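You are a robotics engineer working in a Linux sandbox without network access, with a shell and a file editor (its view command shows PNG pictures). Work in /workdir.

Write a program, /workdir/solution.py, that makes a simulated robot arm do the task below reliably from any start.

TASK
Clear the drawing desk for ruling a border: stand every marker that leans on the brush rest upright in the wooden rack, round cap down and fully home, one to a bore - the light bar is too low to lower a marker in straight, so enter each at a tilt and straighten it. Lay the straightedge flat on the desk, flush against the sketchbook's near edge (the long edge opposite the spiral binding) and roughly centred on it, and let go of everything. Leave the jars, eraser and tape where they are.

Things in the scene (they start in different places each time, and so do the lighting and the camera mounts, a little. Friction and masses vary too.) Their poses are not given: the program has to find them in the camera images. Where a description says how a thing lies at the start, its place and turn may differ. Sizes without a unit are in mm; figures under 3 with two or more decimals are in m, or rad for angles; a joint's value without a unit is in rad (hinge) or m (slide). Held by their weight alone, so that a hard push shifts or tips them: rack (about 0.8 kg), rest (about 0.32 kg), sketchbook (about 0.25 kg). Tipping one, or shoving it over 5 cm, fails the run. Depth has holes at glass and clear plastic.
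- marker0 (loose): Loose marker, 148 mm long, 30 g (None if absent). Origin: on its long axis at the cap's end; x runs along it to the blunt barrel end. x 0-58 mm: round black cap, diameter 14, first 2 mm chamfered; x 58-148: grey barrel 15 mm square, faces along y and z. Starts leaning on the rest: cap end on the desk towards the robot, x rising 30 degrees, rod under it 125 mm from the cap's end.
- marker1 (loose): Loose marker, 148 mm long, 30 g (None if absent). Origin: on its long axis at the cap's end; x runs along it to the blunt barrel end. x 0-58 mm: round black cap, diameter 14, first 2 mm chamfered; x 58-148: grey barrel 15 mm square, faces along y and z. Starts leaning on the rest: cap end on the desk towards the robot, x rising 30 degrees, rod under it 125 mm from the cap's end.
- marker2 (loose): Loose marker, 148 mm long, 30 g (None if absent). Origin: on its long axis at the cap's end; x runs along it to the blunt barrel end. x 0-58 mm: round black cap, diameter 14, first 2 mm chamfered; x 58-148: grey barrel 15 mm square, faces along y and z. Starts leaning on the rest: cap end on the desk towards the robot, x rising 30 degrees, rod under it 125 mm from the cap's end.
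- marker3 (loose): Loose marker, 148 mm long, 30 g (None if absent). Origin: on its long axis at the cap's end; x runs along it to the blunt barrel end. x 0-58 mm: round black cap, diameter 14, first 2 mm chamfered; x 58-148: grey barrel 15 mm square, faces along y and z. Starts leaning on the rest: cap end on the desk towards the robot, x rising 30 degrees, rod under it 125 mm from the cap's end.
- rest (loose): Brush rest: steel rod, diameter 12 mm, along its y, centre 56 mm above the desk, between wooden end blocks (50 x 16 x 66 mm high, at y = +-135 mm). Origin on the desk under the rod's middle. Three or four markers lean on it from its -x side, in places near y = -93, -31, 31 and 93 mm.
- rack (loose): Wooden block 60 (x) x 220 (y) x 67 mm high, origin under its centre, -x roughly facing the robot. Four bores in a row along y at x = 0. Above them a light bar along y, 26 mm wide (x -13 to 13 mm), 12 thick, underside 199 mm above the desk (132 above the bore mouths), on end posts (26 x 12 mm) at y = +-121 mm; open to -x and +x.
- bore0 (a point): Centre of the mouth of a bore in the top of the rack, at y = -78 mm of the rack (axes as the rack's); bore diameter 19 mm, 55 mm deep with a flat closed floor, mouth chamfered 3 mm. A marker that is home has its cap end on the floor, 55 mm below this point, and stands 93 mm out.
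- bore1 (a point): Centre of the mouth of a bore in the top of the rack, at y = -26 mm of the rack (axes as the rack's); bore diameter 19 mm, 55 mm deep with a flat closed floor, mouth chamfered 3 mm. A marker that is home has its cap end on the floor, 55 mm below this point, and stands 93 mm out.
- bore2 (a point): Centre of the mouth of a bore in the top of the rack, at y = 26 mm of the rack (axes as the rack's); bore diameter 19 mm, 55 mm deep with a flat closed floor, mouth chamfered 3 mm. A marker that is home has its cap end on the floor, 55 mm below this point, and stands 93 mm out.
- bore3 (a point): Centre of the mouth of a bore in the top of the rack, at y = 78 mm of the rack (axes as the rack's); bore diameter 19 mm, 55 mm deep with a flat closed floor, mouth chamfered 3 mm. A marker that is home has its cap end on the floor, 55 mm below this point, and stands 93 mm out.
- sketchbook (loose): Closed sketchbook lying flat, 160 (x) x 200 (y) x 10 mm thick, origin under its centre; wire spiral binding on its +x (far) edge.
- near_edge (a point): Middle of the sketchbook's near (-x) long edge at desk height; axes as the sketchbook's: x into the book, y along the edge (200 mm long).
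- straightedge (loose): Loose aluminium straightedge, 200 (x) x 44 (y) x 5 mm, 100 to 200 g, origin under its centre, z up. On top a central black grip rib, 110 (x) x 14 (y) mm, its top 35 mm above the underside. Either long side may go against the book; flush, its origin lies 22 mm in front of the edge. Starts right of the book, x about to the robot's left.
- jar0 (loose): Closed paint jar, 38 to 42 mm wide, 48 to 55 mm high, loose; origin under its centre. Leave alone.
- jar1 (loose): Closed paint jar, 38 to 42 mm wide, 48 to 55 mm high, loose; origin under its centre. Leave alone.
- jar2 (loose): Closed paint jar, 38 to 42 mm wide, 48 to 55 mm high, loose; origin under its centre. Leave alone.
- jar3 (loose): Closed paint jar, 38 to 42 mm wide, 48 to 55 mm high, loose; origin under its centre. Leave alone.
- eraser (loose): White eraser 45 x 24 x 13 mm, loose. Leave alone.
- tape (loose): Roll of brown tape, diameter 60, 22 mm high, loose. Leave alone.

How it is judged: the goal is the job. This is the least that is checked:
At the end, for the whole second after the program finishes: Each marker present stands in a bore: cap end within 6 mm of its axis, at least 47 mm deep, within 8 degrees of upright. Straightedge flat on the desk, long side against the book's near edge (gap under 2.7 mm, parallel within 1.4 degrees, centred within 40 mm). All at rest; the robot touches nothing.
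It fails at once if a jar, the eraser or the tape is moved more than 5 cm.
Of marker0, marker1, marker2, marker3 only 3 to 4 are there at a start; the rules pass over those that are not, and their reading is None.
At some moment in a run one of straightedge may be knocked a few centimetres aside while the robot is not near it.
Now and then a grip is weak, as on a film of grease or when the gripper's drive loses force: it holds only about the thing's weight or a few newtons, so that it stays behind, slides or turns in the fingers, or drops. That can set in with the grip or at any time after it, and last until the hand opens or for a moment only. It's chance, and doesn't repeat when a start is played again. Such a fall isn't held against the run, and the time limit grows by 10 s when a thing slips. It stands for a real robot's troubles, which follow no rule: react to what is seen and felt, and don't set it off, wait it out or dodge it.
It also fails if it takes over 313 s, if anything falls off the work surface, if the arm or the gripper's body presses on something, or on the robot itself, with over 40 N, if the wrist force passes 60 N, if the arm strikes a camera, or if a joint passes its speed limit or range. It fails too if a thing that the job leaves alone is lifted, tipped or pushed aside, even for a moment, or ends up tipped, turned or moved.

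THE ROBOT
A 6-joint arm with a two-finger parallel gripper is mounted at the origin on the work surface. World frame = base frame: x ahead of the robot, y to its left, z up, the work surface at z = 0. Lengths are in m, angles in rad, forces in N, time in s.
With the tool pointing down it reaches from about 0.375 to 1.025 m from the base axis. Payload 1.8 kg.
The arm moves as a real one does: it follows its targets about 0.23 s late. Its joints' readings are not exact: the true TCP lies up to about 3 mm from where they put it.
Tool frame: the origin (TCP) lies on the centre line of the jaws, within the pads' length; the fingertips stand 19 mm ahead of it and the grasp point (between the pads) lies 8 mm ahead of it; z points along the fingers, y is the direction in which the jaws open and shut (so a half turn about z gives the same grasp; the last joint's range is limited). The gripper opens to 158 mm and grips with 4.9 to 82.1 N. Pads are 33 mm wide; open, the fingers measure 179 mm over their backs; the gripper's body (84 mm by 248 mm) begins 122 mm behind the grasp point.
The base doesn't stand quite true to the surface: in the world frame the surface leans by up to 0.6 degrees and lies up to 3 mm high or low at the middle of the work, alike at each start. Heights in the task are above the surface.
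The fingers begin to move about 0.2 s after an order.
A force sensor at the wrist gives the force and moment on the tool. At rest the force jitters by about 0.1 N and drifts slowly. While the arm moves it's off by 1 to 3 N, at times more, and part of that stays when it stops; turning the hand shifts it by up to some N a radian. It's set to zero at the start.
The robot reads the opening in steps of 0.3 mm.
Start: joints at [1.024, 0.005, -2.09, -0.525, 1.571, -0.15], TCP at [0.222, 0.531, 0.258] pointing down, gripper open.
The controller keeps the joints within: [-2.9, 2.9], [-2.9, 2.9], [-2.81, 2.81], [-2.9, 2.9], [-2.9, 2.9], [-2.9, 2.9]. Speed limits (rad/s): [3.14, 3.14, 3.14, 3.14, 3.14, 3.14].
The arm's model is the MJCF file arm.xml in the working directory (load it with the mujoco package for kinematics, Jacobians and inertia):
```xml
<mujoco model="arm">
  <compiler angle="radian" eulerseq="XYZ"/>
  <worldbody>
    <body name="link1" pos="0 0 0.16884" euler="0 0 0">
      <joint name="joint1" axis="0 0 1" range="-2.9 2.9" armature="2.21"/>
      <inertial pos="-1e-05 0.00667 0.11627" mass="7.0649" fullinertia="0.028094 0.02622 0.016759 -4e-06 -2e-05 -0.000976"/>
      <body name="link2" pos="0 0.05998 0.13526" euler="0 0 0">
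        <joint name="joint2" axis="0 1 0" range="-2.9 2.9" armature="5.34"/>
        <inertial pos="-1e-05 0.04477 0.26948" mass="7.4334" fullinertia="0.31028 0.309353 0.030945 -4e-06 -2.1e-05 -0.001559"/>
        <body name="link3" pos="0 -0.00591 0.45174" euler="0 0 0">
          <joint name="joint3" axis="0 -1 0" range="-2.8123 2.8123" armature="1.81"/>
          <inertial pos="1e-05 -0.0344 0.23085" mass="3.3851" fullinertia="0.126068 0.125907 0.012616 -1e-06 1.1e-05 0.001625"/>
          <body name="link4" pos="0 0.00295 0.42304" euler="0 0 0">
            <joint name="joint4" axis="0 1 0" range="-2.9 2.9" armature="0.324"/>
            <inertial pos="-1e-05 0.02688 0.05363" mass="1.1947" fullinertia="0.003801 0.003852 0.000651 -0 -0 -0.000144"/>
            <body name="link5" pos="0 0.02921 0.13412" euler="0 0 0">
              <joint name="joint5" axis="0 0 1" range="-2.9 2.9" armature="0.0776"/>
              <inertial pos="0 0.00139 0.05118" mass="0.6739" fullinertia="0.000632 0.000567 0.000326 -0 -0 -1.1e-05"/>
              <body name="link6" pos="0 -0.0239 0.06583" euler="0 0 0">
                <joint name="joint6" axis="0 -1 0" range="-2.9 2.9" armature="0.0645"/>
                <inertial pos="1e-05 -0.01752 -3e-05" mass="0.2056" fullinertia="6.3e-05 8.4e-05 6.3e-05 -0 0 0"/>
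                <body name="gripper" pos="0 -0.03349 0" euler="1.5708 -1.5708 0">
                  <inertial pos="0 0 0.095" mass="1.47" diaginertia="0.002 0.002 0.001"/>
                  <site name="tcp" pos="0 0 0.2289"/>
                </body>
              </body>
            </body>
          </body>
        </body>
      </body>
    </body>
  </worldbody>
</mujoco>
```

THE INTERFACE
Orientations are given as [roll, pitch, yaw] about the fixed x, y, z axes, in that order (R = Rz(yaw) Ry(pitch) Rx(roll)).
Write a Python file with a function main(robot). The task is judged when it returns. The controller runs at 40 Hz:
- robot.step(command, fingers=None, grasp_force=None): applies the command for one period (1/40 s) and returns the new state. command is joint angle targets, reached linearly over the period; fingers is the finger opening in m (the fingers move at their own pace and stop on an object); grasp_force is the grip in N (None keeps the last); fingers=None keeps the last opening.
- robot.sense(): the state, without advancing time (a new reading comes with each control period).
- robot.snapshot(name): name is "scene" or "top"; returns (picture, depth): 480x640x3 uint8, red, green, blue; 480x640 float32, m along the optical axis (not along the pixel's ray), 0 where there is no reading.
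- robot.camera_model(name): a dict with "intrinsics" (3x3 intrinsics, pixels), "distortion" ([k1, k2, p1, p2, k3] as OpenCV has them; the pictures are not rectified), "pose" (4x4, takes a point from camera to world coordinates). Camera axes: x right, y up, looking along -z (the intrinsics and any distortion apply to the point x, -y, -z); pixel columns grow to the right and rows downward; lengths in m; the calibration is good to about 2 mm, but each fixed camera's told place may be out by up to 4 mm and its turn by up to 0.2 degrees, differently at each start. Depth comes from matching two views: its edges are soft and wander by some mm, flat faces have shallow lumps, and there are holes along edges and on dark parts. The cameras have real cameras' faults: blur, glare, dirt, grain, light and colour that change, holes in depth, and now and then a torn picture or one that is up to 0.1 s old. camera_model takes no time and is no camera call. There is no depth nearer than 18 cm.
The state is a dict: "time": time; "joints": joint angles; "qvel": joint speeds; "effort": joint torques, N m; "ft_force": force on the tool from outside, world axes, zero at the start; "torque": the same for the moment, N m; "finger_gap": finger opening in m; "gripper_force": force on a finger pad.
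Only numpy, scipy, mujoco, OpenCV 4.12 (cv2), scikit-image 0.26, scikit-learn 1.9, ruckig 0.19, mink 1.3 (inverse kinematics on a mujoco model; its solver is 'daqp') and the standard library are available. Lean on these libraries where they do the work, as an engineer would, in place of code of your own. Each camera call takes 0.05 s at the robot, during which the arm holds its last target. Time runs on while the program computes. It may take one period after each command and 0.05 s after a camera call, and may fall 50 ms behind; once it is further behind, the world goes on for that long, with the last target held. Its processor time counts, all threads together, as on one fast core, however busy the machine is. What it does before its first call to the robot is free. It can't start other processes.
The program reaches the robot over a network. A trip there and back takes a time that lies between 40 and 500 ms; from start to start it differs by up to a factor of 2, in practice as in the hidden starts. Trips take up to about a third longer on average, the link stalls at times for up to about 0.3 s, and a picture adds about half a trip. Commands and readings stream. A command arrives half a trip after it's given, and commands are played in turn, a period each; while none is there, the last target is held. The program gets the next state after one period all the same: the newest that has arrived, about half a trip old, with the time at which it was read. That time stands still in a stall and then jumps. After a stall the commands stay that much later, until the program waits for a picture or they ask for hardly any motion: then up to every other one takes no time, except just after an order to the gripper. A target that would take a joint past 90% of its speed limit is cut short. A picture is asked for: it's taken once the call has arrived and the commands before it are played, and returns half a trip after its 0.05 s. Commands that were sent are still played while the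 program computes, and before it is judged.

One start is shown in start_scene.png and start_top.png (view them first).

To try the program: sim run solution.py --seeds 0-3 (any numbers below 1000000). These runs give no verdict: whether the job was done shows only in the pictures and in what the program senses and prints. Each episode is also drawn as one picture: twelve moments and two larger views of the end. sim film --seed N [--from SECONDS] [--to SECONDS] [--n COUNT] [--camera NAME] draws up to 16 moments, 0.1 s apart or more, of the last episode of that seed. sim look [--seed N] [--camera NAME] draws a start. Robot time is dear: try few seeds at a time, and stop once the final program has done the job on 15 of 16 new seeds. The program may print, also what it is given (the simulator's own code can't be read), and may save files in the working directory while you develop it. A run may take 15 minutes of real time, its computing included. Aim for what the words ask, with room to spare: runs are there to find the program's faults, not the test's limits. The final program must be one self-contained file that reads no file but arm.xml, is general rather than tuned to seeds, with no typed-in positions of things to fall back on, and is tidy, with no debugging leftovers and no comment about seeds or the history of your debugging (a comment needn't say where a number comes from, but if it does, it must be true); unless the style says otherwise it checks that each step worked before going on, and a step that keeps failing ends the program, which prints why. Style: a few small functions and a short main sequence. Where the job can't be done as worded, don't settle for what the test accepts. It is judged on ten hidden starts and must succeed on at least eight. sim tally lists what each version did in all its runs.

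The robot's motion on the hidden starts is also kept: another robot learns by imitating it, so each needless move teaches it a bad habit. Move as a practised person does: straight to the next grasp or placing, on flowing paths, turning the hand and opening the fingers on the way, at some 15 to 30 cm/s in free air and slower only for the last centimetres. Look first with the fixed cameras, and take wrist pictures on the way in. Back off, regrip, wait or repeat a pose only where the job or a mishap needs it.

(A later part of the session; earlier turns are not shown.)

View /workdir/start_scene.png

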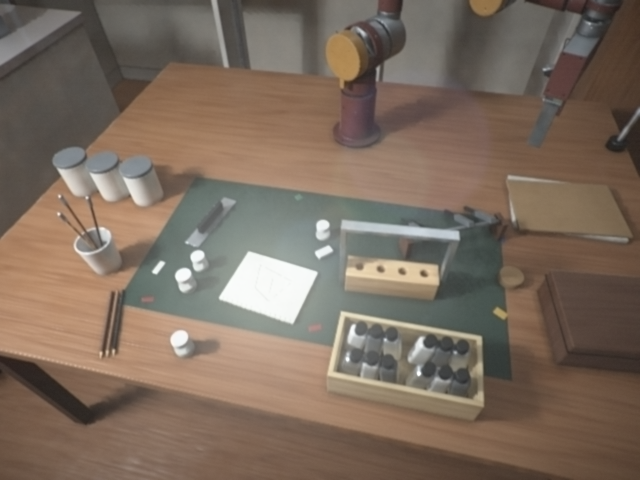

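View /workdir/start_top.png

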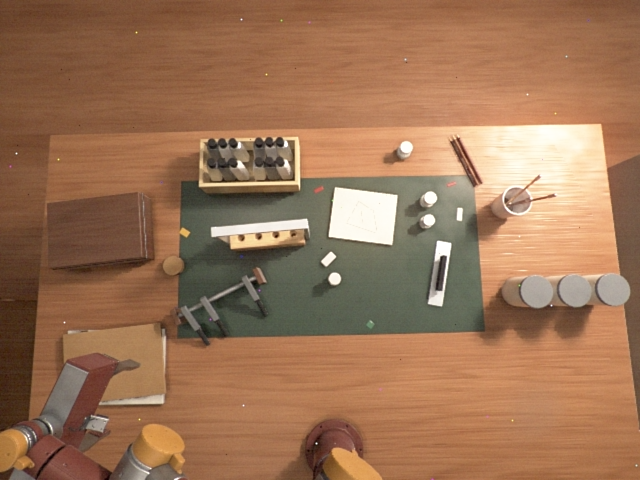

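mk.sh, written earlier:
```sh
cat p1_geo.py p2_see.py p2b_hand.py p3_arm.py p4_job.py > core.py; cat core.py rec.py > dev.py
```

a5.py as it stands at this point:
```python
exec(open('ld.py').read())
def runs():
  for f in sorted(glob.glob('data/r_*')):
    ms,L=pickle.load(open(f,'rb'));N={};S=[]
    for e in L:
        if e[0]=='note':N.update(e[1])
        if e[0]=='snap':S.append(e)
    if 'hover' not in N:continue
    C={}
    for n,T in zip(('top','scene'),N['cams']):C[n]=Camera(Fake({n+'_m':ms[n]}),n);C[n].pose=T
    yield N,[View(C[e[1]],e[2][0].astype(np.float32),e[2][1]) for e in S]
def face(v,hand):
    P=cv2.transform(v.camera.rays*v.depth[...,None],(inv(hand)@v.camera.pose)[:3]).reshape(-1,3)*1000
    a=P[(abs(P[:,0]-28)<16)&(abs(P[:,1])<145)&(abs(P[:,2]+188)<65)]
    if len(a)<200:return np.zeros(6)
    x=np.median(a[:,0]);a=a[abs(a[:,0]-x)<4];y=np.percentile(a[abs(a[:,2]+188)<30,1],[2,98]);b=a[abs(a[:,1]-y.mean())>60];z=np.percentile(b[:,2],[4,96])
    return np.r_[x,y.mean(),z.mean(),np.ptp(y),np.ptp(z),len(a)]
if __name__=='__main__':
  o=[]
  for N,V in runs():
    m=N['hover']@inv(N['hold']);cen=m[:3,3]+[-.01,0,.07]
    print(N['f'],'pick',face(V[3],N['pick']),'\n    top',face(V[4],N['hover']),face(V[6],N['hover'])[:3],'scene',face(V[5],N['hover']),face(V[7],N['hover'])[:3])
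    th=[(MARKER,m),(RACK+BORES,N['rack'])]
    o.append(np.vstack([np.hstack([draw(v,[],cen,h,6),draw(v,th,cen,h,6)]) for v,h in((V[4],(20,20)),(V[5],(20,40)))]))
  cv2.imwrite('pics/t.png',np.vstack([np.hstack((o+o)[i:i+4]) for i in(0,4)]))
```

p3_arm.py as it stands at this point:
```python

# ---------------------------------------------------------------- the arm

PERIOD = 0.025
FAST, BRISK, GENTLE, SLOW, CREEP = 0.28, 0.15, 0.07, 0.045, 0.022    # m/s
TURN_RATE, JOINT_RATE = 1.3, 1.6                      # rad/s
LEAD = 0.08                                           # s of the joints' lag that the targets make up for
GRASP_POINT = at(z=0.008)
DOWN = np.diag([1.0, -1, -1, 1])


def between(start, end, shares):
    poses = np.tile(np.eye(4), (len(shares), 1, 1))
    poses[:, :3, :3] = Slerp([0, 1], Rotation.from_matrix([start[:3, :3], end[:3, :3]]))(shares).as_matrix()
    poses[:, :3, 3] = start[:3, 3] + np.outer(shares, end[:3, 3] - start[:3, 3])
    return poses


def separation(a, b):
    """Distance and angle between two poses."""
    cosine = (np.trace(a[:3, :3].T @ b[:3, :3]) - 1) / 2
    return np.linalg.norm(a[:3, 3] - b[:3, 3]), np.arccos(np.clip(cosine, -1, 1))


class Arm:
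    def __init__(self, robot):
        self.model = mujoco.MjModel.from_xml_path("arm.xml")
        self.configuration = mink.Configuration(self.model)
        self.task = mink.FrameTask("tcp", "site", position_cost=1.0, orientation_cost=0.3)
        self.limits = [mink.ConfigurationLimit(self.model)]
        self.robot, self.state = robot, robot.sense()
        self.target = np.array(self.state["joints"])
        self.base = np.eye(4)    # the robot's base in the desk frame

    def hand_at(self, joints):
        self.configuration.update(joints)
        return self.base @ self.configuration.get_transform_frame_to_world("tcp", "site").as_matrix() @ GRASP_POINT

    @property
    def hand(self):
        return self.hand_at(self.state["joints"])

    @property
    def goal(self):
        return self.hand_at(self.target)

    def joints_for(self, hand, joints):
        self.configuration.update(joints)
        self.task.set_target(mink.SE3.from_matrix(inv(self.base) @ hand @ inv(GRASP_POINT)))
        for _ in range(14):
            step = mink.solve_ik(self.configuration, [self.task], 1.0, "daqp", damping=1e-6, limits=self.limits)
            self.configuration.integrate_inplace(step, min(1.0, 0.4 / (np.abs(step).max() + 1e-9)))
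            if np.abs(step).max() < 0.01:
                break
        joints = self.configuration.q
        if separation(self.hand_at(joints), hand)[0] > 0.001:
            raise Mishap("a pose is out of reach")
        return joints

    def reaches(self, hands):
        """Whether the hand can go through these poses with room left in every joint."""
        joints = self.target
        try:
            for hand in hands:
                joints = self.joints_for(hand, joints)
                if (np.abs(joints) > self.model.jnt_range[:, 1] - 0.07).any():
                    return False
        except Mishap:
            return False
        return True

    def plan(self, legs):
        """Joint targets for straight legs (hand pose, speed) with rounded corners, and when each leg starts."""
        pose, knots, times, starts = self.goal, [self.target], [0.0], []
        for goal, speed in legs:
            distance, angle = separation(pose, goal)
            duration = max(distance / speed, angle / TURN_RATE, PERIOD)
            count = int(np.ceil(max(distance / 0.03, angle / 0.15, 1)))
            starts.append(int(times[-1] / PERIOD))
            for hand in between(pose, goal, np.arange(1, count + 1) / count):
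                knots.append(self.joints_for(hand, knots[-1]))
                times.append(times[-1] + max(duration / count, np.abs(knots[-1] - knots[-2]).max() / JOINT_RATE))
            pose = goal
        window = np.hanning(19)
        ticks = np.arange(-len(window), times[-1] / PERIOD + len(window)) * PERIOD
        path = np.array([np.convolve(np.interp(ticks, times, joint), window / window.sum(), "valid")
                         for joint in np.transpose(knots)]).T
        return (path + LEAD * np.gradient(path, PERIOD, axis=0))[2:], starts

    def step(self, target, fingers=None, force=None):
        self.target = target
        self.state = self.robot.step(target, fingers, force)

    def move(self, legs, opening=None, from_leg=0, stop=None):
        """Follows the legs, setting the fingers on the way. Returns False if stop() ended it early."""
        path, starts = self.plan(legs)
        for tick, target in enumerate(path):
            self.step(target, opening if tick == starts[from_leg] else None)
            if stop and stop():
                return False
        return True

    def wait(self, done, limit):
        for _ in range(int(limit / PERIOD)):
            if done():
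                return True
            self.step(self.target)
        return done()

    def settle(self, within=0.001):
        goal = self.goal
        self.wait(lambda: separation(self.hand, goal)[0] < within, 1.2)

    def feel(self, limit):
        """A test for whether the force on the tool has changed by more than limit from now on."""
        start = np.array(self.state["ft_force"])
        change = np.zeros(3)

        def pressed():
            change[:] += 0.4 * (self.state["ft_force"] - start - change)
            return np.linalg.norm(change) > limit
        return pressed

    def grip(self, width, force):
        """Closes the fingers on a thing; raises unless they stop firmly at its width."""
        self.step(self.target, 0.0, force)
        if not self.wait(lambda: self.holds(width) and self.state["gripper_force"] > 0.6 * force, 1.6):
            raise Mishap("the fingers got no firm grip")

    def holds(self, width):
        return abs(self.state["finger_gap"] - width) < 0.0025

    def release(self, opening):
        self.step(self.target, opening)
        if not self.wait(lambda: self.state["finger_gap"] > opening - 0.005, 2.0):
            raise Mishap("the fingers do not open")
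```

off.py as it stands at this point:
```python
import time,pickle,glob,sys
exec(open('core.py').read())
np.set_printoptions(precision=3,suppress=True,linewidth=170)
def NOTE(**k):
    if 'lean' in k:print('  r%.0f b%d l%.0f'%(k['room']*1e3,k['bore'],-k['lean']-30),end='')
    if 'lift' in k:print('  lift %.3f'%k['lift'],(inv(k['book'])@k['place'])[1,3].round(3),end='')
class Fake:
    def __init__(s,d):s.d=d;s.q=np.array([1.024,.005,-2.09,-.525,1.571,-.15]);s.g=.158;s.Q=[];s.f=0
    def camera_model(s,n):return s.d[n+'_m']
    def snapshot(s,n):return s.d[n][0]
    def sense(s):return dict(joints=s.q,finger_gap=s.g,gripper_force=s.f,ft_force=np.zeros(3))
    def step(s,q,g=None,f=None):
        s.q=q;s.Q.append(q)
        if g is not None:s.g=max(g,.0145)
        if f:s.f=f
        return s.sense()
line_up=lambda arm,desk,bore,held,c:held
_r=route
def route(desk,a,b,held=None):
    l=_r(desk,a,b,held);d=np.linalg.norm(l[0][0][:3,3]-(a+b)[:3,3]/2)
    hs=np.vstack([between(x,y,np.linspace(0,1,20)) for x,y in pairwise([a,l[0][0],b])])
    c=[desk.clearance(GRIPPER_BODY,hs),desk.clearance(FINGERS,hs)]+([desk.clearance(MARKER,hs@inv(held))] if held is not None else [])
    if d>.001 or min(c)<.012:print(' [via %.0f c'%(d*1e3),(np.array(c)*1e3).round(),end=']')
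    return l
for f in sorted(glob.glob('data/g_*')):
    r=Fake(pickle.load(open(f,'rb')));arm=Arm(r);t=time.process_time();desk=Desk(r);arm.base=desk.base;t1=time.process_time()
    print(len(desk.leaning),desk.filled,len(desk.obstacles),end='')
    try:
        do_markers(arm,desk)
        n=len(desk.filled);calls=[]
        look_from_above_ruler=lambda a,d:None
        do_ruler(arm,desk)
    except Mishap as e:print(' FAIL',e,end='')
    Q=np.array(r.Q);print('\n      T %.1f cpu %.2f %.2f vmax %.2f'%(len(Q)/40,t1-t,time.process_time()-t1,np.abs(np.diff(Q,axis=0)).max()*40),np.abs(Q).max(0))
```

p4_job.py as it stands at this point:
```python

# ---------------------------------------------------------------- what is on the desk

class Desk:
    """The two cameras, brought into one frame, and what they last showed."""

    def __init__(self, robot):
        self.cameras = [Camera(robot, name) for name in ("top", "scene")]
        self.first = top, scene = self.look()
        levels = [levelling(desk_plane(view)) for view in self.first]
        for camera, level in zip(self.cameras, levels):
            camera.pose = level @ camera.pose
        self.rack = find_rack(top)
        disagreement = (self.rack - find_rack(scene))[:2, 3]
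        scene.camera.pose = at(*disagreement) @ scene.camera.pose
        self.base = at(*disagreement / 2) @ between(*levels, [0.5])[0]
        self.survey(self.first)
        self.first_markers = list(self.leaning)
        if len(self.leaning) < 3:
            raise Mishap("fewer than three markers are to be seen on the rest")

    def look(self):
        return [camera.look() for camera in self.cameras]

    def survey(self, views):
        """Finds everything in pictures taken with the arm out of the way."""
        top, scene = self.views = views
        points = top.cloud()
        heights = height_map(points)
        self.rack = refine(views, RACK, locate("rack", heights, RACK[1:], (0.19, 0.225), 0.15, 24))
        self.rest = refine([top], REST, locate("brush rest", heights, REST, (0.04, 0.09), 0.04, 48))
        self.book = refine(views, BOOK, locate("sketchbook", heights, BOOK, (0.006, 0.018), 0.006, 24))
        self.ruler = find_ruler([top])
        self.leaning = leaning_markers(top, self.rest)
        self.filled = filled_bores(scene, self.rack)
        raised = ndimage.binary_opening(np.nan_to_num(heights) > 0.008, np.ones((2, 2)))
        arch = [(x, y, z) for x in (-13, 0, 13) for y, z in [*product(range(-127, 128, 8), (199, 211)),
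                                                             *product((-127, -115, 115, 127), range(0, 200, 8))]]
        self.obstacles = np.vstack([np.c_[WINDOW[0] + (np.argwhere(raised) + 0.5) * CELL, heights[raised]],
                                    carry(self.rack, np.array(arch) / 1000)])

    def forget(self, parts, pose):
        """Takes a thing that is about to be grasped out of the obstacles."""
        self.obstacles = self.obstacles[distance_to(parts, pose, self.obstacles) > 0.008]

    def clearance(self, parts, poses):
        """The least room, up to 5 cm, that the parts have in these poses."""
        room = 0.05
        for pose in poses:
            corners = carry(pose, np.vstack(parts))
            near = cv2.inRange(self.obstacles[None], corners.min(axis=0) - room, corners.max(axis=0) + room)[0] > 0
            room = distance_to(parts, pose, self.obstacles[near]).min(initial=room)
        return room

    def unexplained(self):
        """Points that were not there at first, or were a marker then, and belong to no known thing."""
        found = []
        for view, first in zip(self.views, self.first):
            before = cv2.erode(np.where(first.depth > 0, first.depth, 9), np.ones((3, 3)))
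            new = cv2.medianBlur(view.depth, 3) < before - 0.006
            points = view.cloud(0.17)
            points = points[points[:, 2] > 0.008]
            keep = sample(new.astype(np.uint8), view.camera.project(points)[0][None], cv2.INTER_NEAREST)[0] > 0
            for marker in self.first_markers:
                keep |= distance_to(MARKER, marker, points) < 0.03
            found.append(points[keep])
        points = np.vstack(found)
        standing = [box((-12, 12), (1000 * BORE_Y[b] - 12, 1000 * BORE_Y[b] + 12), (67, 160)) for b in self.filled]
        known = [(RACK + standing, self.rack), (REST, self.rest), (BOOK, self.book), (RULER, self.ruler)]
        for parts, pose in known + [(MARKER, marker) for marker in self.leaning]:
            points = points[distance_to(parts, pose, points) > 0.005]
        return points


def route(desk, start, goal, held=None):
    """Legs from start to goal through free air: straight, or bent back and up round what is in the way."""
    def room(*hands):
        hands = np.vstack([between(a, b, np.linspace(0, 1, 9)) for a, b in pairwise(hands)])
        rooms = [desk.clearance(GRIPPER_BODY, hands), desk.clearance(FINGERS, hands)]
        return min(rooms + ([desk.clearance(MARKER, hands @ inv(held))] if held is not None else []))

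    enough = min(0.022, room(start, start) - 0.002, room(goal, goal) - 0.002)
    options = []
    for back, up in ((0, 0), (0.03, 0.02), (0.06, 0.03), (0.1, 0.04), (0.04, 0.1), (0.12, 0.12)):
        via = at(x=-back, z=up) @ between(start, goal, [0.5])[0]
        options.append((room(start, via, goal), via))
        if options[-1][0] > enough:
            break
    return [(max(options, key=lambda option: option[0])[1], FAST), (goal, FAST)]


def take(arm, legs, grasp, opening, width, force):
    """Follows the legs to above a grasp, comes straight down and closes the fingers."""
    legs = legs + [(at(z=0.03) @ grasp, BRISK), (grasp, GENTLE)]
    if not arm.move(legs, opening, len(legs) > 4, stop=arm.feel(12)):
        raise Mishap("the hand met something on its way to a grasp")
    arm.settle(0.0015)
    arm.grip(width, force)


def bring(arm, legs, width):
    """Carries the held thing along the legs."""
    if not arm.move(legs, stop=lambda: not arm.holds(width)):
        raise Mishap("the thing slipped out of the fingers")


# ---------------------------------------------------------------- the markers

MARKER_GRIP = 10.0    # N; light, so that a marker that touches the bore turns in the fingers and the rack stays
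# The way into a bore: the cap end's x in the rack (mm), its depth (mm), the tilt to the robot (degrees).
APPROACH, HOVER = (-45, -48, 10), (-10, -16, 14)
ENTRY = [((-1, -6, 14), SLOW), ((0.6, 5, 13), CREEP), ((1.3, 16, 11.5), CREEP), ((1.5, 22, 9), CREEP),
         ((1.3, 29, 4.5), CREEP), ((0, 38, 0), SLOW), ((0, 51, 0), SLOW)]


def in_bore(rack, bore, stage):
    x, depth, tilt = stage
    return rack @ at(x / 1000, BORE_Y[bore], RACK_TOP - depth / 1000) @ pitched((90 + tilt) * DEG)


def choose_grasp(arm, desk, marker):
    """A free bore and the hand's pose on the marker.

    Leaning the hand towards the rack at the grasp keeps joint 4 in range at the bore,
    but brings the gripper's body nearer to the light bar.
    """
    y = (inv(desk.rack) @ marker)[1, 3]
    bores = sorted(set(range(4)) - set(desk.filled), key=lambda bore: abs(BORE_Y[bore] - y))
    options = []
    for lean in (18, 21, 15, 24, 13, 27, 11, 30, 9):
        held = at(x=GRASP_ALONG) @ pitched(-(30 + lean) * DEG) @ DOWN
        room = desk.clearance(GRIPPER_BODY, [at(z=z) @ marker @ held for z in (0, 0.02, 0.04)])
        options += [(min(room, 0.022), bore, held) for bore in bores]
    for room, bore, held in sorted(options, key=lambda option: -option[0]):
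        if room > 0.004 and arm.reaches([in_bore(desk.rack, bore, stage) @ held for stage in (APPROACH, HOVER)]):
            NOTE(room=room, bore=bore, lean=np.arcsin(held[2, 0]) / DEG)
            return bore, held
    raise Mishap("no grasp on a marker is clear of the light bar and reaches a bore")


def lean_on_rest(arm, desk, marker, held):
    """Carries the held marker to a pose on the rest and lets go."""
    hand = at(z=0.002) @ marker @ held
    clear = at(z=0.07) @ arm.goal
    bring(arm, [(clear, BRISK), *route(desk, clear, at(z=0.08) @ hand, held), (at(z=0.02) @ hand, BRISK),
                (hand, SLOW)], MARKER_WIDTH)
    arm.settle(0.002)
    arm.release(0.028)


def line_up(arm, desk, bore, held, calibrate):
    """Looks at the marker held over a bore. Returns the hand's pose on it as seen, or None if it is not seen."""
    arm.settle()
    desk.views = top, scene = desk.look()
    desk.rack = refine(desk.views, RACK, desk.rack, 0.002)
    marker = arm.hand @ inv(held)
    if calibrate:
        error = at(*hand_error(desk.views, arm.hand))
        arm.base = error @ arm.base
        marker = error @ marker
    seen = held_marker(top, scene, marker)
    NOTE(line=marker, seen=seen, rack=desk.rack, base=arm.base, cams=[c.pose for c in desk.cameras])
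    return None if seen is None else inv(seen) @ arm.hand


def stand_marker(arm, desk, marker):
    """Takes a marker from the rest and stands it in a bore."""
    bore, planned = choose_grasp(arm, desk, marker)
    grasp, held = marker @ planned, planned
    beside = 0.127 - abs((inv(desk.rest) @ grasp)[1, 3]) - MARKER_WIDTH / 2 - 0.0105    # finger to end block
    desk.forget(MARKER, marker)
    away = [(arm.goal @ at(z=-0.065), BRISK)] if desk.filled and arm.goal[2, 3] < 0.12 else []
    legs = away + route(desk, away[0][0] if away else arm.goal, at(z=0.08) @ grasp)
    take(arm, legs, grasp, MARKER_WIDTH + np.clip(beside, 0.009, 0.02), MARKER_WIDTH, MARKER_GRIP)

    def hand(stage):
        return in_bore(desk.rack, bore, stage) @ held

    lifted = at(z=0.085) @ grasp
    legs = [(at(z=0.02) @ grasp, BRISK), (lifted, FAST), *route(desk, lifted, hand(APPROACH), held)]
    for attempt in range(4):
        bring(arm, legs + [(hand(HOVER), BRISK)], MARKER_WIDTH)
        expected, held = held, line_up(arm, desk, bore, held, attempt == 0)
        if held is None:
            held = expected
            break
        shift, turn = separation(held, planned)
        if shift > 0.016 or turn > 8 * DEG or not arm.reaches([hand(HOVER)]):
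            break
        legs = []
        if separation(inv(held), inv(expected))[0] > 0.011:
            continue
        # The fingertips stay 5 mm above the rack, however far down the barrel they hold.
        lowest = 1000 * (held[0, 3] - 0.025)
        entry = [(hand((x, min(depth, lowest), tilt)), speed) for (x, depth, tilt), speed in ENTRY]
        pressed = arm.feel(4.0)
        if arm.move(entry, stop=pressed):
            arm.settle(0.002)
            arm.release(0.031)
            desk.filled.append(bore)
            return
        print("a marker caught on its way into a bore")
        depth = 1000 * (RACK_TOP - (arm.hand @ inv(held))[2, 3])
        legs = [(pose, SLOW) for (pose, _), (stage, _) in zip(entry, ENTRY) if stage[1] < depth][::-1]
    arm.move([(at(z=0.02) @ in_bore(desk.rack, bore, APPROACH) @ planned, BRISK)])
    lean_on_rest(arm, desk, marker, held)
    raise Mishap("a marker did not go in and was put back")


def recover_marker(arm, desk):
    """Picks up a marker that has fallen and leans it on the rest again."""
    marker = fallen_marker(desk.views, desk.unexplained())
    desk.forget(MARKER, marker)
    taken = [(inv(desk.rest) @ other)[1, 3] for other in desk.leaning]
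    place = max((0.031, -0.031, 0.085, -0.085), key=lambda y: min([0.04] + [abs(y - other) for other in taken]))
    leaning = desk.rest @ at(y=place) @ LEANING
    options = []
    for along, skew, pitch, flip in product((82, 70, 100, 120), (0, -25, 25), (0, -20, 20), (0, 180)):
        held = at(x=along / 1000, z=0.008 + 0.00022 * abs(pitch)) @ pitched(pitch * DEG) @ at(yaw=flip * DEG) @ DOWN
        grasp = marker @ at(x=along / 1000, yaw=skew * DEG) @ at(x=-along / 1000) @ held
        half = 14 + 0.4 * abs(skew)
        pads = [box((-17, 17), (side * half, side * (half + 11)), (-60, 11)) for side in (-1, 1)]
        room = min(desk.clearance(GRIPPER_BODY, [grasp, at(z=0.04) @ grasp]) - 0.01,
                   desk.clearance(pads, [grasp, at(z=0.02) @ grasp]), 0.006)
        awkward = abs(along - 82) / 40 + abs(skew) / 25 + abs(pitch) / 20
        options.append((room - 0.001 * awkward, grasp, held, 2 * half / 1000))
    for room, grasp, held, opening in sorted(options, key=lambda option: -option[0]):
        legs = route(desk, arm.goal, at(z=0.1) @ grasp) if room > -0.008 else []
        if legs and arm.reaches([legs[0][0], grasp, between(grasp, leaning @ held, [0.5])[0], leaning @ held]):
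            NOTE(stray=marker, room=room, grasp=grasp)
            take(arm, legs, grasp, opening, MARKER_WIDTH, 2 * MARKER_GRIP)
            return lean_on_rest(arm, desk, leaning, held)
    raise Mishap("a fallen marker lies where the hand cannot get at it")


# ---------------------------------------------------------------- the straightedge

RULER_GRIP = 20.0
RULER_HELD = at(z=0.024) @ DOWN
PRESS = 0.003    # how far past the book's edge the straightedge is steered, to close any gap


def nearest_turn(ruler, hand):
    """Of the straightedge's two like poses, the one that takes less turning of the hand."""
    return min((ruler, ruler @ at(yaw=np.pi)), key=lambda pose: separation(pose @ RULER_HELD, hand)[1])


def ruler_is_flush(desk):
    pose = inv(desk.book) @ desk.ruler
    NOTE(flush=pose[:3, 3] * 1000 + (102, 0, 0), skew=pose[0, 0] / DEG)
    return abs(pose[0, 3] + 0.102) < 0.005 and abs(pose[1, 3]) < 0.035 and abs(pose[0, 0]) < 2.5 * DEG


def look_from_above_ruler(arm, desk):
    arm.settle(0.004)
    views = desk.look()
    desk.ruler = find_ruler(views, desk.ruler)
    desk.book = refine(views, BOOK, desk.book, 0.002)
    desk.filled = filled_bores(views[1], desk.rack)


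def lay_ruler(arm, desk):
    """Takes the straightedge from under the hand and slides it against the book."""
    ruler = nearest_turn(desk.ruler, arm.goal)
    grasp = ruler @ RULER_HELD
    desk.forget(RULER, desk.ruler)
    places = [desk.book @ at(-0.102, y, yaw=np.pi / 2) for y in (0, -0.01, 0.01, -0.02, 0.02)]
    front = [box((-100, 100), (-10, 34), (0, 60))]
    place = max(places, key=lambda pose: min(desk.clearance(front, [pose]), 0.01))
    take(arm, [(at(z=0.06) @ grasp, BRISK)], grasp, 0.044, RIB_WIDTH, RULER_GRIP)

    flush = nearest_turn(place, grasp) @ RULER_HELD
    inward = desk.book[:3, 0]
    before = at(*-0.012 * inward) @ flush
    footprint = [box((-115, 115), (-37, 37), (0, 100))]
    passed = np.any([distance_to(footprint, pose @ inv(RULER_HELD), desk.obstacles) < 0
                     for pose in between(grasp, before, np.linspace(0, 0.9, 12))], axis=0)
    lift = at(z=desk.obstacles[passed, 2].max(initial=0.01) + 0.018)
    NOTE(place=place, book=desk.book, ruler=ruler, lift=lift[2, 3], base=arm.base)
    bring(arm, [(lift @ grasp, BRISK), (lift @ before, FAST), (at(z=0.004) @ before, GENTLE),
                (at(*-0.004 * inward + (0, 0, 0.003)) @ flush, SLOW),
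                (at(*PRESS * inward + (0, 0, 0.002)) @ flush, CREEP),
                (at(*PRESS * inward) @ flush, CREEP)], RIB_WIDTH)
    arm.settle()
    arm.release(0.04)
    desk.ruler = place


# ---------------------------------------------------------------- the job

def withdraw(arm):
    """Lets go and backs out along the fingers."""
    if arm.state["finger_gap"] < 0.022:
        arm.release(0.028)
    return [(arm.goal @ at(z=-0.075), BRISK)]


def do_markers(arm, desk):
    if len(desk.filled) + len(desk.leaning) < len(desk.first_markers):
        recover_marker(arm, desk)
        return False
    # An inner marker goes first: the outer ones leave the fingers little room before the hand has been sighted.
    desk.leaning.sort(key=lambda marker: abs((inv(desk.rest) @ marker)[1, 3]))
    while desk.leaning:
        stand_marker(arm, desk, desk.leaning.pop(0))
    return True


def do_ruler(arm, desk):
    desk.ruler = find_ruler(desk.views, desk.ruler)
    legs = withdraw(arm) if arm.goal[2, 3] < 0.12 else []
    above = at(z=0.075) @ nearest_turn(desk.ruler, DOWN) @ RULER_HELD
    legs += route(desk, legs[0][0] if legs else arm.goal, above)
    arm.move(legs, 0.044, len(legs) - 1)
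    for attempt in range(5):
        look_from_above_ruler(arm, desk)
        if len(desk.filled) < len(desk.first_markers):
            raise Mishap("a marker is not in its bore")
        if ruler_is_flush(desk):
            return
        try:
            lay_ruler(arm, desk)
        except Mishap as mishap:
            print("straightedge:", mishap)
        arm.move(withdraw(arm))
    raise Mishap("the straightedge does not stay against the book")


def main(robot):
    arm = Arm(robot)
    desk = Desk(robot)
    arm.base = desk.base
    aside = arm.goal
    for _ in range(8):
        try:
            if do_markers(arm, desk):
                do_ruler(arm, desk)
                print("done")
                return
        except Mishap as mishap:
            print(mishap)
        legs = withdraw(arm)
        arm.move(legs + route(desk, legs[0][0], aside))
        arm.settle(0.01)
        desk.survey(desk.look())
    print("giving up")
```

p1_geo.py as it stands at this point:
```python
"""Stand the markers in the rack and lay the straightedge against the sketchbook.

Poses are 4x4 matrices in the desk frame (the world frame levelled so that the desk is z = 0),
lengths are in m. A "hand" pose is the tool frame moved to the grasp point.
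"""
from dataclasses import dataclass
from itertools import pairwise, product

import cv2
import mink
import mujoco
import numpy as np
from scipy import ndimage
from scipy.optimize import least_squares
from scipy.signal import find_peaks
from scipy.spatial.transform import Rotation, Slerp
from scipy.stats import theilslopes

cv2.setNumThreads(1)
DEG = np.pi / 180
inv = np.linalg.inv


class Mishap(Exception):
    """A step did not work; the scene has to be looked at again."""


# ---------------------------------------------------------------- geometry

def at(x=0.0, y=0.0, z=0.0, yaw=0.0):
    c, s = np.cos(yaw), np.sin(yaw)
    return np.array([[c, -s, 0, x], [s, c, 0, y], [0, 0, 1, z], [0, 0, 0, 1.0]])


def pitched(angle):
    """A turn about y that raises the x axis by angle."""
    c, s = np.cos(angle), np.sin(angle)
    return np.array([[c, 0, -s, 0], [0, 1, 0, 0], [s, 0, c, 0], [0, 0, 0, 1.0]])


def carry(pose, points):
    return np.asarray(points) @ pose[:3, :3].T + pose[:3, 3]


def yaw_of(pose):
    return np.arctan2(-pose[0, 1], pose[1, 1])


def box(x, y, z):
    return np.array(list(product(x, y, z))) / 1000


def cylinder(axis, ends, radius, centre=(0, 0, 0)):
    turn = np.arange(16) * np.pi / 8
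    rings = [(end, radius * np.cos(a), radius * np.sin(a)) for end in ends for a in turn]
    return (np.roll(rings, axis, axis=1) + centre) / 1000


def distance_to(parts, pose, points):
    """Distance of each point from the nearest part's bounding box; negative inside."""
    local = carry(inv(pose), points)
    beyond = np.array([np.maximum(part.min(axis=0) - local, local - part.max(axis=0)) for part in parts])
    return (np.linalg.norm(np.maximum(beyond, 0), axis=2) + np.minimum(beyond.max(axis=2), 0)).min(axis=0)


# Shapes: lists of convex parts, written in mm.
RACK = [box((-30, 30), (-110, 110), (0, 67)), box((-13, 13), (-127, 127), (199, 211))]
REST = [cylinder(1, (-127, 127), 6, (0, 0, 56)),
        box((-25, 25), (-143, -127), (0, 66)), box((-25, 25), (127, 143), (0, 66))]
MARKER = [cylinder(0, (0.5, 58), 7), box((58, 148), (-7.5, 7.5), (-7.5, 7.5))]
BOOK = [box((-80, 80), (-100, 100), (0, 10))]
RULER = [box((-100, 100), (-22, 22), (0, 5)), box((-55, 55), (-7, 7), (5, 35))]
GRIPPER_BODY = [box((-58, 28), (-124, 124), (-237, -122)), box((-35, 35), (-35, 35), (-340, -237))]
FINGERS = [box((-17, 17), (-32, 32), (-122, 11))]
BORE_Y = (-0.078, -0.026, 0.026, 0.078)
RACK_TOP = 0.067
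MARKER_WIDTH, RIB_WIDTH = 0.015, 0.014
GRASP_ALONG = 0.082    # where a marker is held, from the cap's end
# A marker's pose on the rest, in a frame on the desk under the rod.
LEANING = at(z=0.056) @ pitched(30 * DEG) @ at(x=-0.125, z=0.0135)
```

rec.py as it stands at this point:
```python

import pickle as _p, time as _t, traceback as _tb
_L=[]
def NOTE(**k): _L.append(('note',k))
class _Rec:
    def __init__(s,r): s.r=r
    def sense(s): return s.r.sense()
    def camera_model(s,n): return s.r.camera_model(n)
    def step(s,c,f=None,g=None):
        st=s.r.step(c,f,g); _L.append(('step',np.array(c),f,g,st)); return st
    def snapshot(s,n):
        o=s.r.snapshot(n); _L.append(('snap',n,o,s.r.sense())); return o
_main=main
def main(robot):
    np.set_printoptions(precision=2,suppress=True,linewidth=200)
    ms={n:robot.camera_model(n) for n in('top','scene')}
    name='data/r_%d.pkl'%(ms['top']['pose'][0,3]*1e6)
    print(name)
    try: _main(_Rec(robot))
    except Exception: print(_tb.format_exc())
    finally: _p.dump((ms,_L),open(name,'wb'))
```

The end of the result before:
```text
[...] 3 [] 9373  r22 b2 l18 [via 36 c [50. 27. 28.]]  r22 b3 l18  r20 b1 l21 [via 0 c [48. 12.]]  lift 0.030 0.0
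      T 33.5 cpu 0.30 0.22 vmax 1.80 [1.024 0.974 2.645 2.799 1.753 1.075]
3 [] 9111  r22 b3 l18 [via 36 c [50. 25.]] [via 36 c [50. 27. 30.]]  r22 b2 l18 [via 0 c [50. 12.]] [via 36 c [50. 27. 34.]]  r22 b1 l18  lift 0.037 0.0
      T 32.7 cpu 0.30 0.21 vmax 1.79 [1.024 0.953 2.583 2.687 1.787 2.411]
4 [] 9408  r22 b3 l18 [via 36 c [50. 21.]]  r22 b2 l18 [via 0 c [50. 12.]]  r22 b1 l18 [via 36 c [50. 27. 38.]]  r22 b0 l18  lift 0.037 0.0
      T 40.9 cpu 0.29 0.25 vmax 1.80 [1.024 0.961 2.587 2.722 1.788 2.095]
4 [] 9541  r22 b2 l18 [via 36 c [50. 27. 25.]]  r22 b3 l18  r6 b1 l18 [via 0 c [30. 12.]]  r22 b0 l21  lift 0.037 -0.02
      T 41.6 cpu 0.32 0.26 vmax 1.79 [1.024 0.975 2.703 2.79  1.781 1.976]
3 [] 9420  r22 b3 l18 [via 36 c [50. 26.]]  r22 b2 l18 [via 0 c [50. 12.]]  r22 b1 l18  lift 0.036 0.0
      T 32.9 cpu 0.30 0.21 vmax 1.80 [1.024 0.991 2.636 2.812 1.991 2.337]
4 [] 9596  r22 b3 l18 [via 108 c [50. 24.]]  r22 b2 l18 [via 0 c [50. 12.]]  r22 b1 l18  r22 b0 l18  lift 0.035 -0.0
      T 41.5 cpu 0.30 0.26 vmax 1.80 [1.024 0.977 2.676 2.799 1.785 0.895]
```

```bash
cd /workdir; cat > a10.py <<'E'
exec(open('a5.py').read().split("if __name__=='__main__':\n  o=[]\n  for N,V")[0])
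N,V=next(runs())
im=np.full((900,1500,3),255,np.uint8)
for g in range(0,1500,50):cv2.line(im,(g,0),(g,900),(220,220,220));cv2.line(im,(0,g),(1500,g),(220,220,220))
for k,c in((4,(255,0,0)),(5,(0,0,255)),(1,(0,150,0))):
    v=V[k];P=cv2.transform(v.camera.rays*v.depth[...,None],v.camera.pose[:3]).reshape(-1,3)[v.depth.ravel()>0]*1000
    P=P[(P[:,2]>15)&(P[:,2]<800)&(abs(P[:,1])<290)&(P[:,0]>-140)&(P[:,0]<740)]
    im[(850-P[:,2]).astype(int),(150+P[:,0]).astype(int)]=c
    P=P[(P[:,2]<420)&(P[:,0]<450)];im[(700-P[:,0]).astype(int),(1200-P[:,1]).astype(int)]=c
cv2.imwrite('pics/t.png',im)
E
python a10.py
```

View /workdir/pics/t.png

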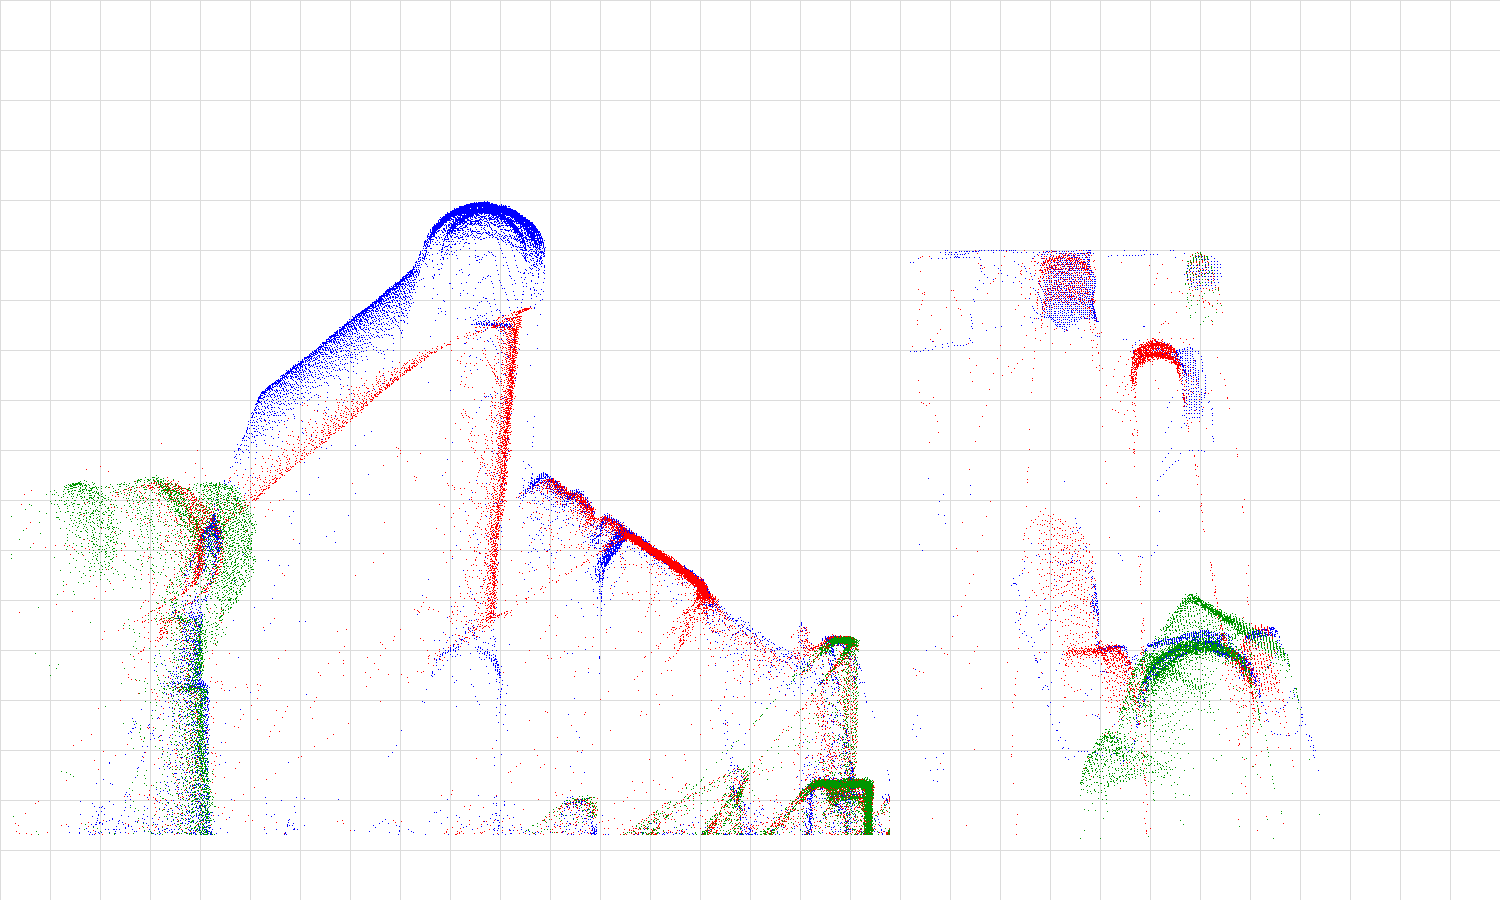

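```bash
cd /workdir; python - <<'E'
s=open('p3_arm.py').read()
s=s.replace('''with room left in every joint."""''','''with room in every joint and round the base column."""''')
s=s.replace('''                if (np.abs(joints) > self.model.jnt_range[:, 1] - 0.07).any():
''','''                wrist = np.linalg.norm(self.configuration.data.body("link4").xpos[:2])
                if (np.abs(joints) > self.model.jnt_range[:, 1] - spare).any() or wrist < 0.135:
''').replace("def reaches(self, hands):","def reaches(self, hands, spare=0.06):")
open('p3_arm.py','w').write(s)
s=open('p4_job.py').read()
a=s.index("def route(");b=s.index("def take(")
s=s[:a]+'''def route(arm, desk, start, goal, held=None):
    """Legs from start to goal through free air: straight, or bent back and up round what is in the way."""
    def room(*hands):
        hands = np.vstack([between(a, b, np.linspace(0, 1, 8)) for a, b in pairwise(hands)])
        rooms = [desk.clearance(GRIPPER_BODY, hands), desk.clearance(FINGERS, hands)]
        return min(rooms + ([desk.clearance(MARKER, hands @ inv(held))] if held is not None else []))

    enough = min(0.02, room(start, start) - 0.002, room(goal, goal) - 0.002)
    bends = sorted(product((0, 0.03, 0.07, 0.11), (0, 0.04, 0.1, 0.16)), key=sum)
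    best = (-1, goal)
    for (back, up), middle in product(bends, between(start, goal, [0.5, 0.25, 0.75])):
        via = at(x=-back, z=up) @ middle
        clear = room(start, via, goal)
        if clear > best[0] and arm.reaches([via], 0.03):
            best = (clear, via)
        if best[0] > enough:
            break
    if best[0] < min(enough, 0.004):
        raise Mishap("there is no free way for the hand")
    return [(best[1], FAST), (goal, FAST)]


'''+s[b:]
s=s.replace("route(desk, ","route(arm, desk, ")
a=s.index("def choose_grasp(");b=s.index("def lean_on_rest(")
s=s[:a]+'''def pair_up(arm, desk):
    """A bore for each marker on the rest, and the hand's pose on that marker.

    Leaning the hand towards the rack at the grasp keeps joint 4 in range at the bore,
    but brings the gripper's body nearer to the light bar.
    """
    bores = [bore for bore in range(4) if bore not in desk.filled]
    leans = np.arange(12, 31, 2)
    holds = [at(x=GRASP_ALONG) @ pitched(-(30 + lean) * DEG) @ DOWN for lean in leans]
    costs = np.full((len(desk.leaning), len(bores), len(leans)), 1e6)
    rooms = np.array([[desk.clearance(GRIPPER_BODY, [marker @ held, at(z=0.03) @ marker @ held]) for held in holds]
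                      for marker in desk.leaning]).reshape(-1, len(leans))
    for column, bore in enumerate(bores):
        least = bisect(holds, False, key=lambda held: arm.reaches([in_bore(desk.rack, bore, HOVER) @ held]))
        for row, marker in enumerate(desk.leaning):
            sideways = (inv(desk.rack) @ marker)[1, 3] - BORE_Y[bore]
            cost = (np.maximum(0.025 - rooms[row], 0) * 200) ** 2 + np.abs(leans - 18) / 20 + 5 * sideways ** 2
            costs[row, column, least:] = np.where(rooms[row] > 0.003, cost, 1e6)[least:]
    pairs = list(zip(*linear_sum_assignment(costs.min(axis=2))))
    if any(costs[pair].min() == 1e6 for pair in pairs):
        raise Mishap("no grasp on a marker is clear of the light bar and reaches a bore")
    for r, c in pairs: NOTE(room=rooms[r, costs[r, c].argmin()], bore=bores[c], lean=leans[costs[r, c].argmin()])
    return [(desk.leaning[row], bores[column], holds[costs[row, column].argmin()]) for row, column in pairs]


'''+s[b:]
s=s.replace('''def stand_marker(arm, desk, marker):''','''def stand_marker(arm, desk, marker, bore, planned):''').replace("    bore, planned = choose_grasp(arm, desk, marker)\n","")
s=s.replace('''    desk.leaning.sort(key=lambda marker: abs((inv(desk.rest) @ marker)[1, 3]))
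    while desk.leaning:
        stand_marker(arm, desk, desk.leaning.pop(0))
''','''    for job in sorted(pair_up(arm, desk), key=lambda job: abs((inv(desk.rest) @ job[0])[1, 3])):
        stand_marker(arm, desk, *job)
''').replace("not arm.reaches([hand(HOVER)]):","not arm.reaches([hand(HOVER)], 0.005):")
open('p4_job.py','w').write(s)
s=open('p1_geo.py').read().replace("import least_squares","import least_squares, linear_sum_assignment").replace("from dataclasses","from bisect import bisect\nfrom dataclasses");open('p1_geo.py','w').write(s)
s=open('off.py').read().replace("-k['lean']-30","k['lean']").replace("def route(desk,","def route(arm,desk,").replace("_r(desk,","_r(arm,desk,").replace("d=np.linalg.norm(l[0][0][:3,3]-(a+b)[:3,3]/2)","d=separation(a,l[0][0])[0]+separation(b,l[0][0])[0]-separation(a,b)[0]")
open('off.py','w').write(s)
s=open('rec.py').read().replace("def NOTE(**k): _L.append(('note',k))",'''def NOTE(**k):
    _L.append(('note',k));t=([e[4]['time'] for e in _L[-60:] if e[0]=='step']+[0])[-1] if len(_L)>1 else 0
    if 'slip' in k:print(' t%.1f slip'%t,k['slip']*[1e3,1e3,1e3,57.3],'solid %.2f'%k['solid'],(k['edges']*100).astype(int))
    if 'flush' in k:print(' t%.1f flush'%t,k['flush'],round(k['skew'],2))
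    if 'stray' in k:print(' t%.1f stray'%t,k['stray'][:3,3],k['stray'][:3,0],k['room'])''');open('rec.py','w').write(s)
E
sh mk.sh; OPENBLAS_NUM_THREADS=1 python off.py
```

```text
3 [] 9218  r42 b0 l18  r44 b1 l18  r47 b2 l18 [via 7 c [50. 23.]]  lift 0.037 0.0
      T 32.7 cpu 0.32 0.24 vmax 1.79 [1.024 0.959 2.512 2.674 1.755 1.153]
4 [] 9712  r41 b0 l18  r28 b1 l18  r26 b2 l18  r25 b3 l18 [via 0 c [50. 12.]]  lift 0.039 -0.01
      T 41.7 cpu 0.33 0.28 vmax 1.80 [1.024 0.945 2.519 2.661 1.75  2.131]
3 [] 9233  r50 b1 l18  r50 b2 l18  r50 b3 l18 [via 28 c [50. 21.]] [via 10 c [50. 25. 36.]] [via 0 c [50. 12.]]  lift 0.032 0.0
      T 32.6 cpu 0.34 0.26 vmax 1.79 [1.024 0.95  2.54  2.699 1.785 2.204]
4 [] 9246  r50 b0 l18  r49 b1 l18  r41 b2 l18  r40 b3 l18 [via 19 c [50. 27. 34.]] [via 0 c [50. 12.]]  lift 0.039 0.0
      T 40.6 cpu 0.32 0.29 vmax 1.78 [1.024 0.958 2.531 2.656 1.879 1.238]
4 [] 9436  r27 b0 l18  r23 b1 l16  r22 b2 l16  r23 b3 l16 [via 0 c [47. 12.]]  lift 0.038 0.0
      T 42.0 cpu 0.32 0.27 vmax 1.80 [1.024 1.004 2.608 2.826 1.886 0.911]
3 [] 9418  r50 b1 l18  r50 b2 l18  r50 b3 l18 [via 9 c [50. 17.]] [via 7 c [50. 27. 24.]] [via 0 c [50. 12.]]  lift 0.032 0.0
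      T 32.6 cpu 0.31 0.24 vmax 1.79 [1.024 0.952 2.516 2.678 1.759 0.806]
3 [] 9291  r33 b1 l22  r38 b2 l22  r50 b3 l22 [via 1 c [50. 14.]] [via 33 c [50. 27. 38.]] [via 31 c [42. 25.]] [via 7 c [50. 23. 35.]] [via 50 c [40.  8.]] [via 80 c [50. 20. 39.]]  lift 0.038 0.0
      T 33.6 cpu 0.31 0.47 vmax 1.78 [1.024 0.935 2.723 2.816 1.879 0.907]
3 [] 9500  r25 b1 l18  r27 b2 l18  r27 b3 l18  lift 0.035 0.0
      T 33.4 cpu 0.30 0.22 vmax 1.78 [1.024 0.948 2.642 2.629 1.796 2.484]
3 [] 9231  r50 b1 l18  r50 b2 l18  r50 b3 l18  lift 0.036 0.0
      T 33.1 cpu 0.31 0.21 vmax 1.66 [1.024 0.958 2.681 2.654 1.805 2.05 ]
4 [] 9614  r21 b3 l18  r29 b0 l20  r43 b1 l20  r47 b2 l20 [via 0 c [50. 10.]] [via 11 c [50. 27. 31.]]  lift 0.036 0.0
      T 41.6 cpu 0.31 0.30 vmax 1.80 [1.024 0.987 2.69  2.833 1.784 2.104]
3 [] 9373  r31 b1 l18  r29 b2 l18  r30 b3 l18  lift 0.030 0.0
      T 33.9 cpu 0.31 0.23 vmax 1.80 [1.024 0.985 2.639 2.834 1.732 1.075]
3 [] 9111  r30 b1 l18  r49 b2 l18  r50 b3 l18 [via 11 c [50. 27. 35.]] [via 0 c [50. 12.]]  lift 0.037 0.0
      T 32.7 cpu 0.33 0.25 vmax 1.79 [1.024 0.953 2.583 2.687 1.787 2.411]
4 [] 9408  r50 b0 l18  r50 b1 l18  r50 b2 l18  r50 b3 l18 [via 13 c [50. 27. 37.]] [via 5 c [50. 27. 22.]] [via 0 c [50. 12.]]  lift 0.037 0.0
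      T 41.5 cpu 0.32 0.30 vmax 1.80 [1.024 0.961 2.605 2.722 1.766 2.095]
4 [] 9541  r21 b3 l12  r30 b0 l20  r50 b1 l18  r31 b2 l18 [via 0 c [50. 10.]] [via 14 c [50. 27. 33.]]  lift 0.037 -0.02
      T 42.1 cpu 0.32 0.30 vmax 1.81 [1.024 1.04  2.735 2.803 1.768 1.976]
3 [] 9420  r50 b1 l18  r50 b2 l18  r50 b3 l18 [via 12 c [50. 27. 39.]]  lift 0.036 0.0
      T 33.2 cpu 0.32 0.24 vmax 1.79 [1.024 0.991 2.631 2.812 1.988 2.337]
4 [] 9596  r50 b0 l18  r50 b1 l18  r50 b2 l18  r50 b3 l18 [via 9 c [50. 20.]] [via 0 c [50. 12.]]  lift 0.035 -0.0
      T 41.9 cpu 0.31 0.28 vmax 1.80 [1.024 0.977 2.676 2.799 1.726 0.895]
```

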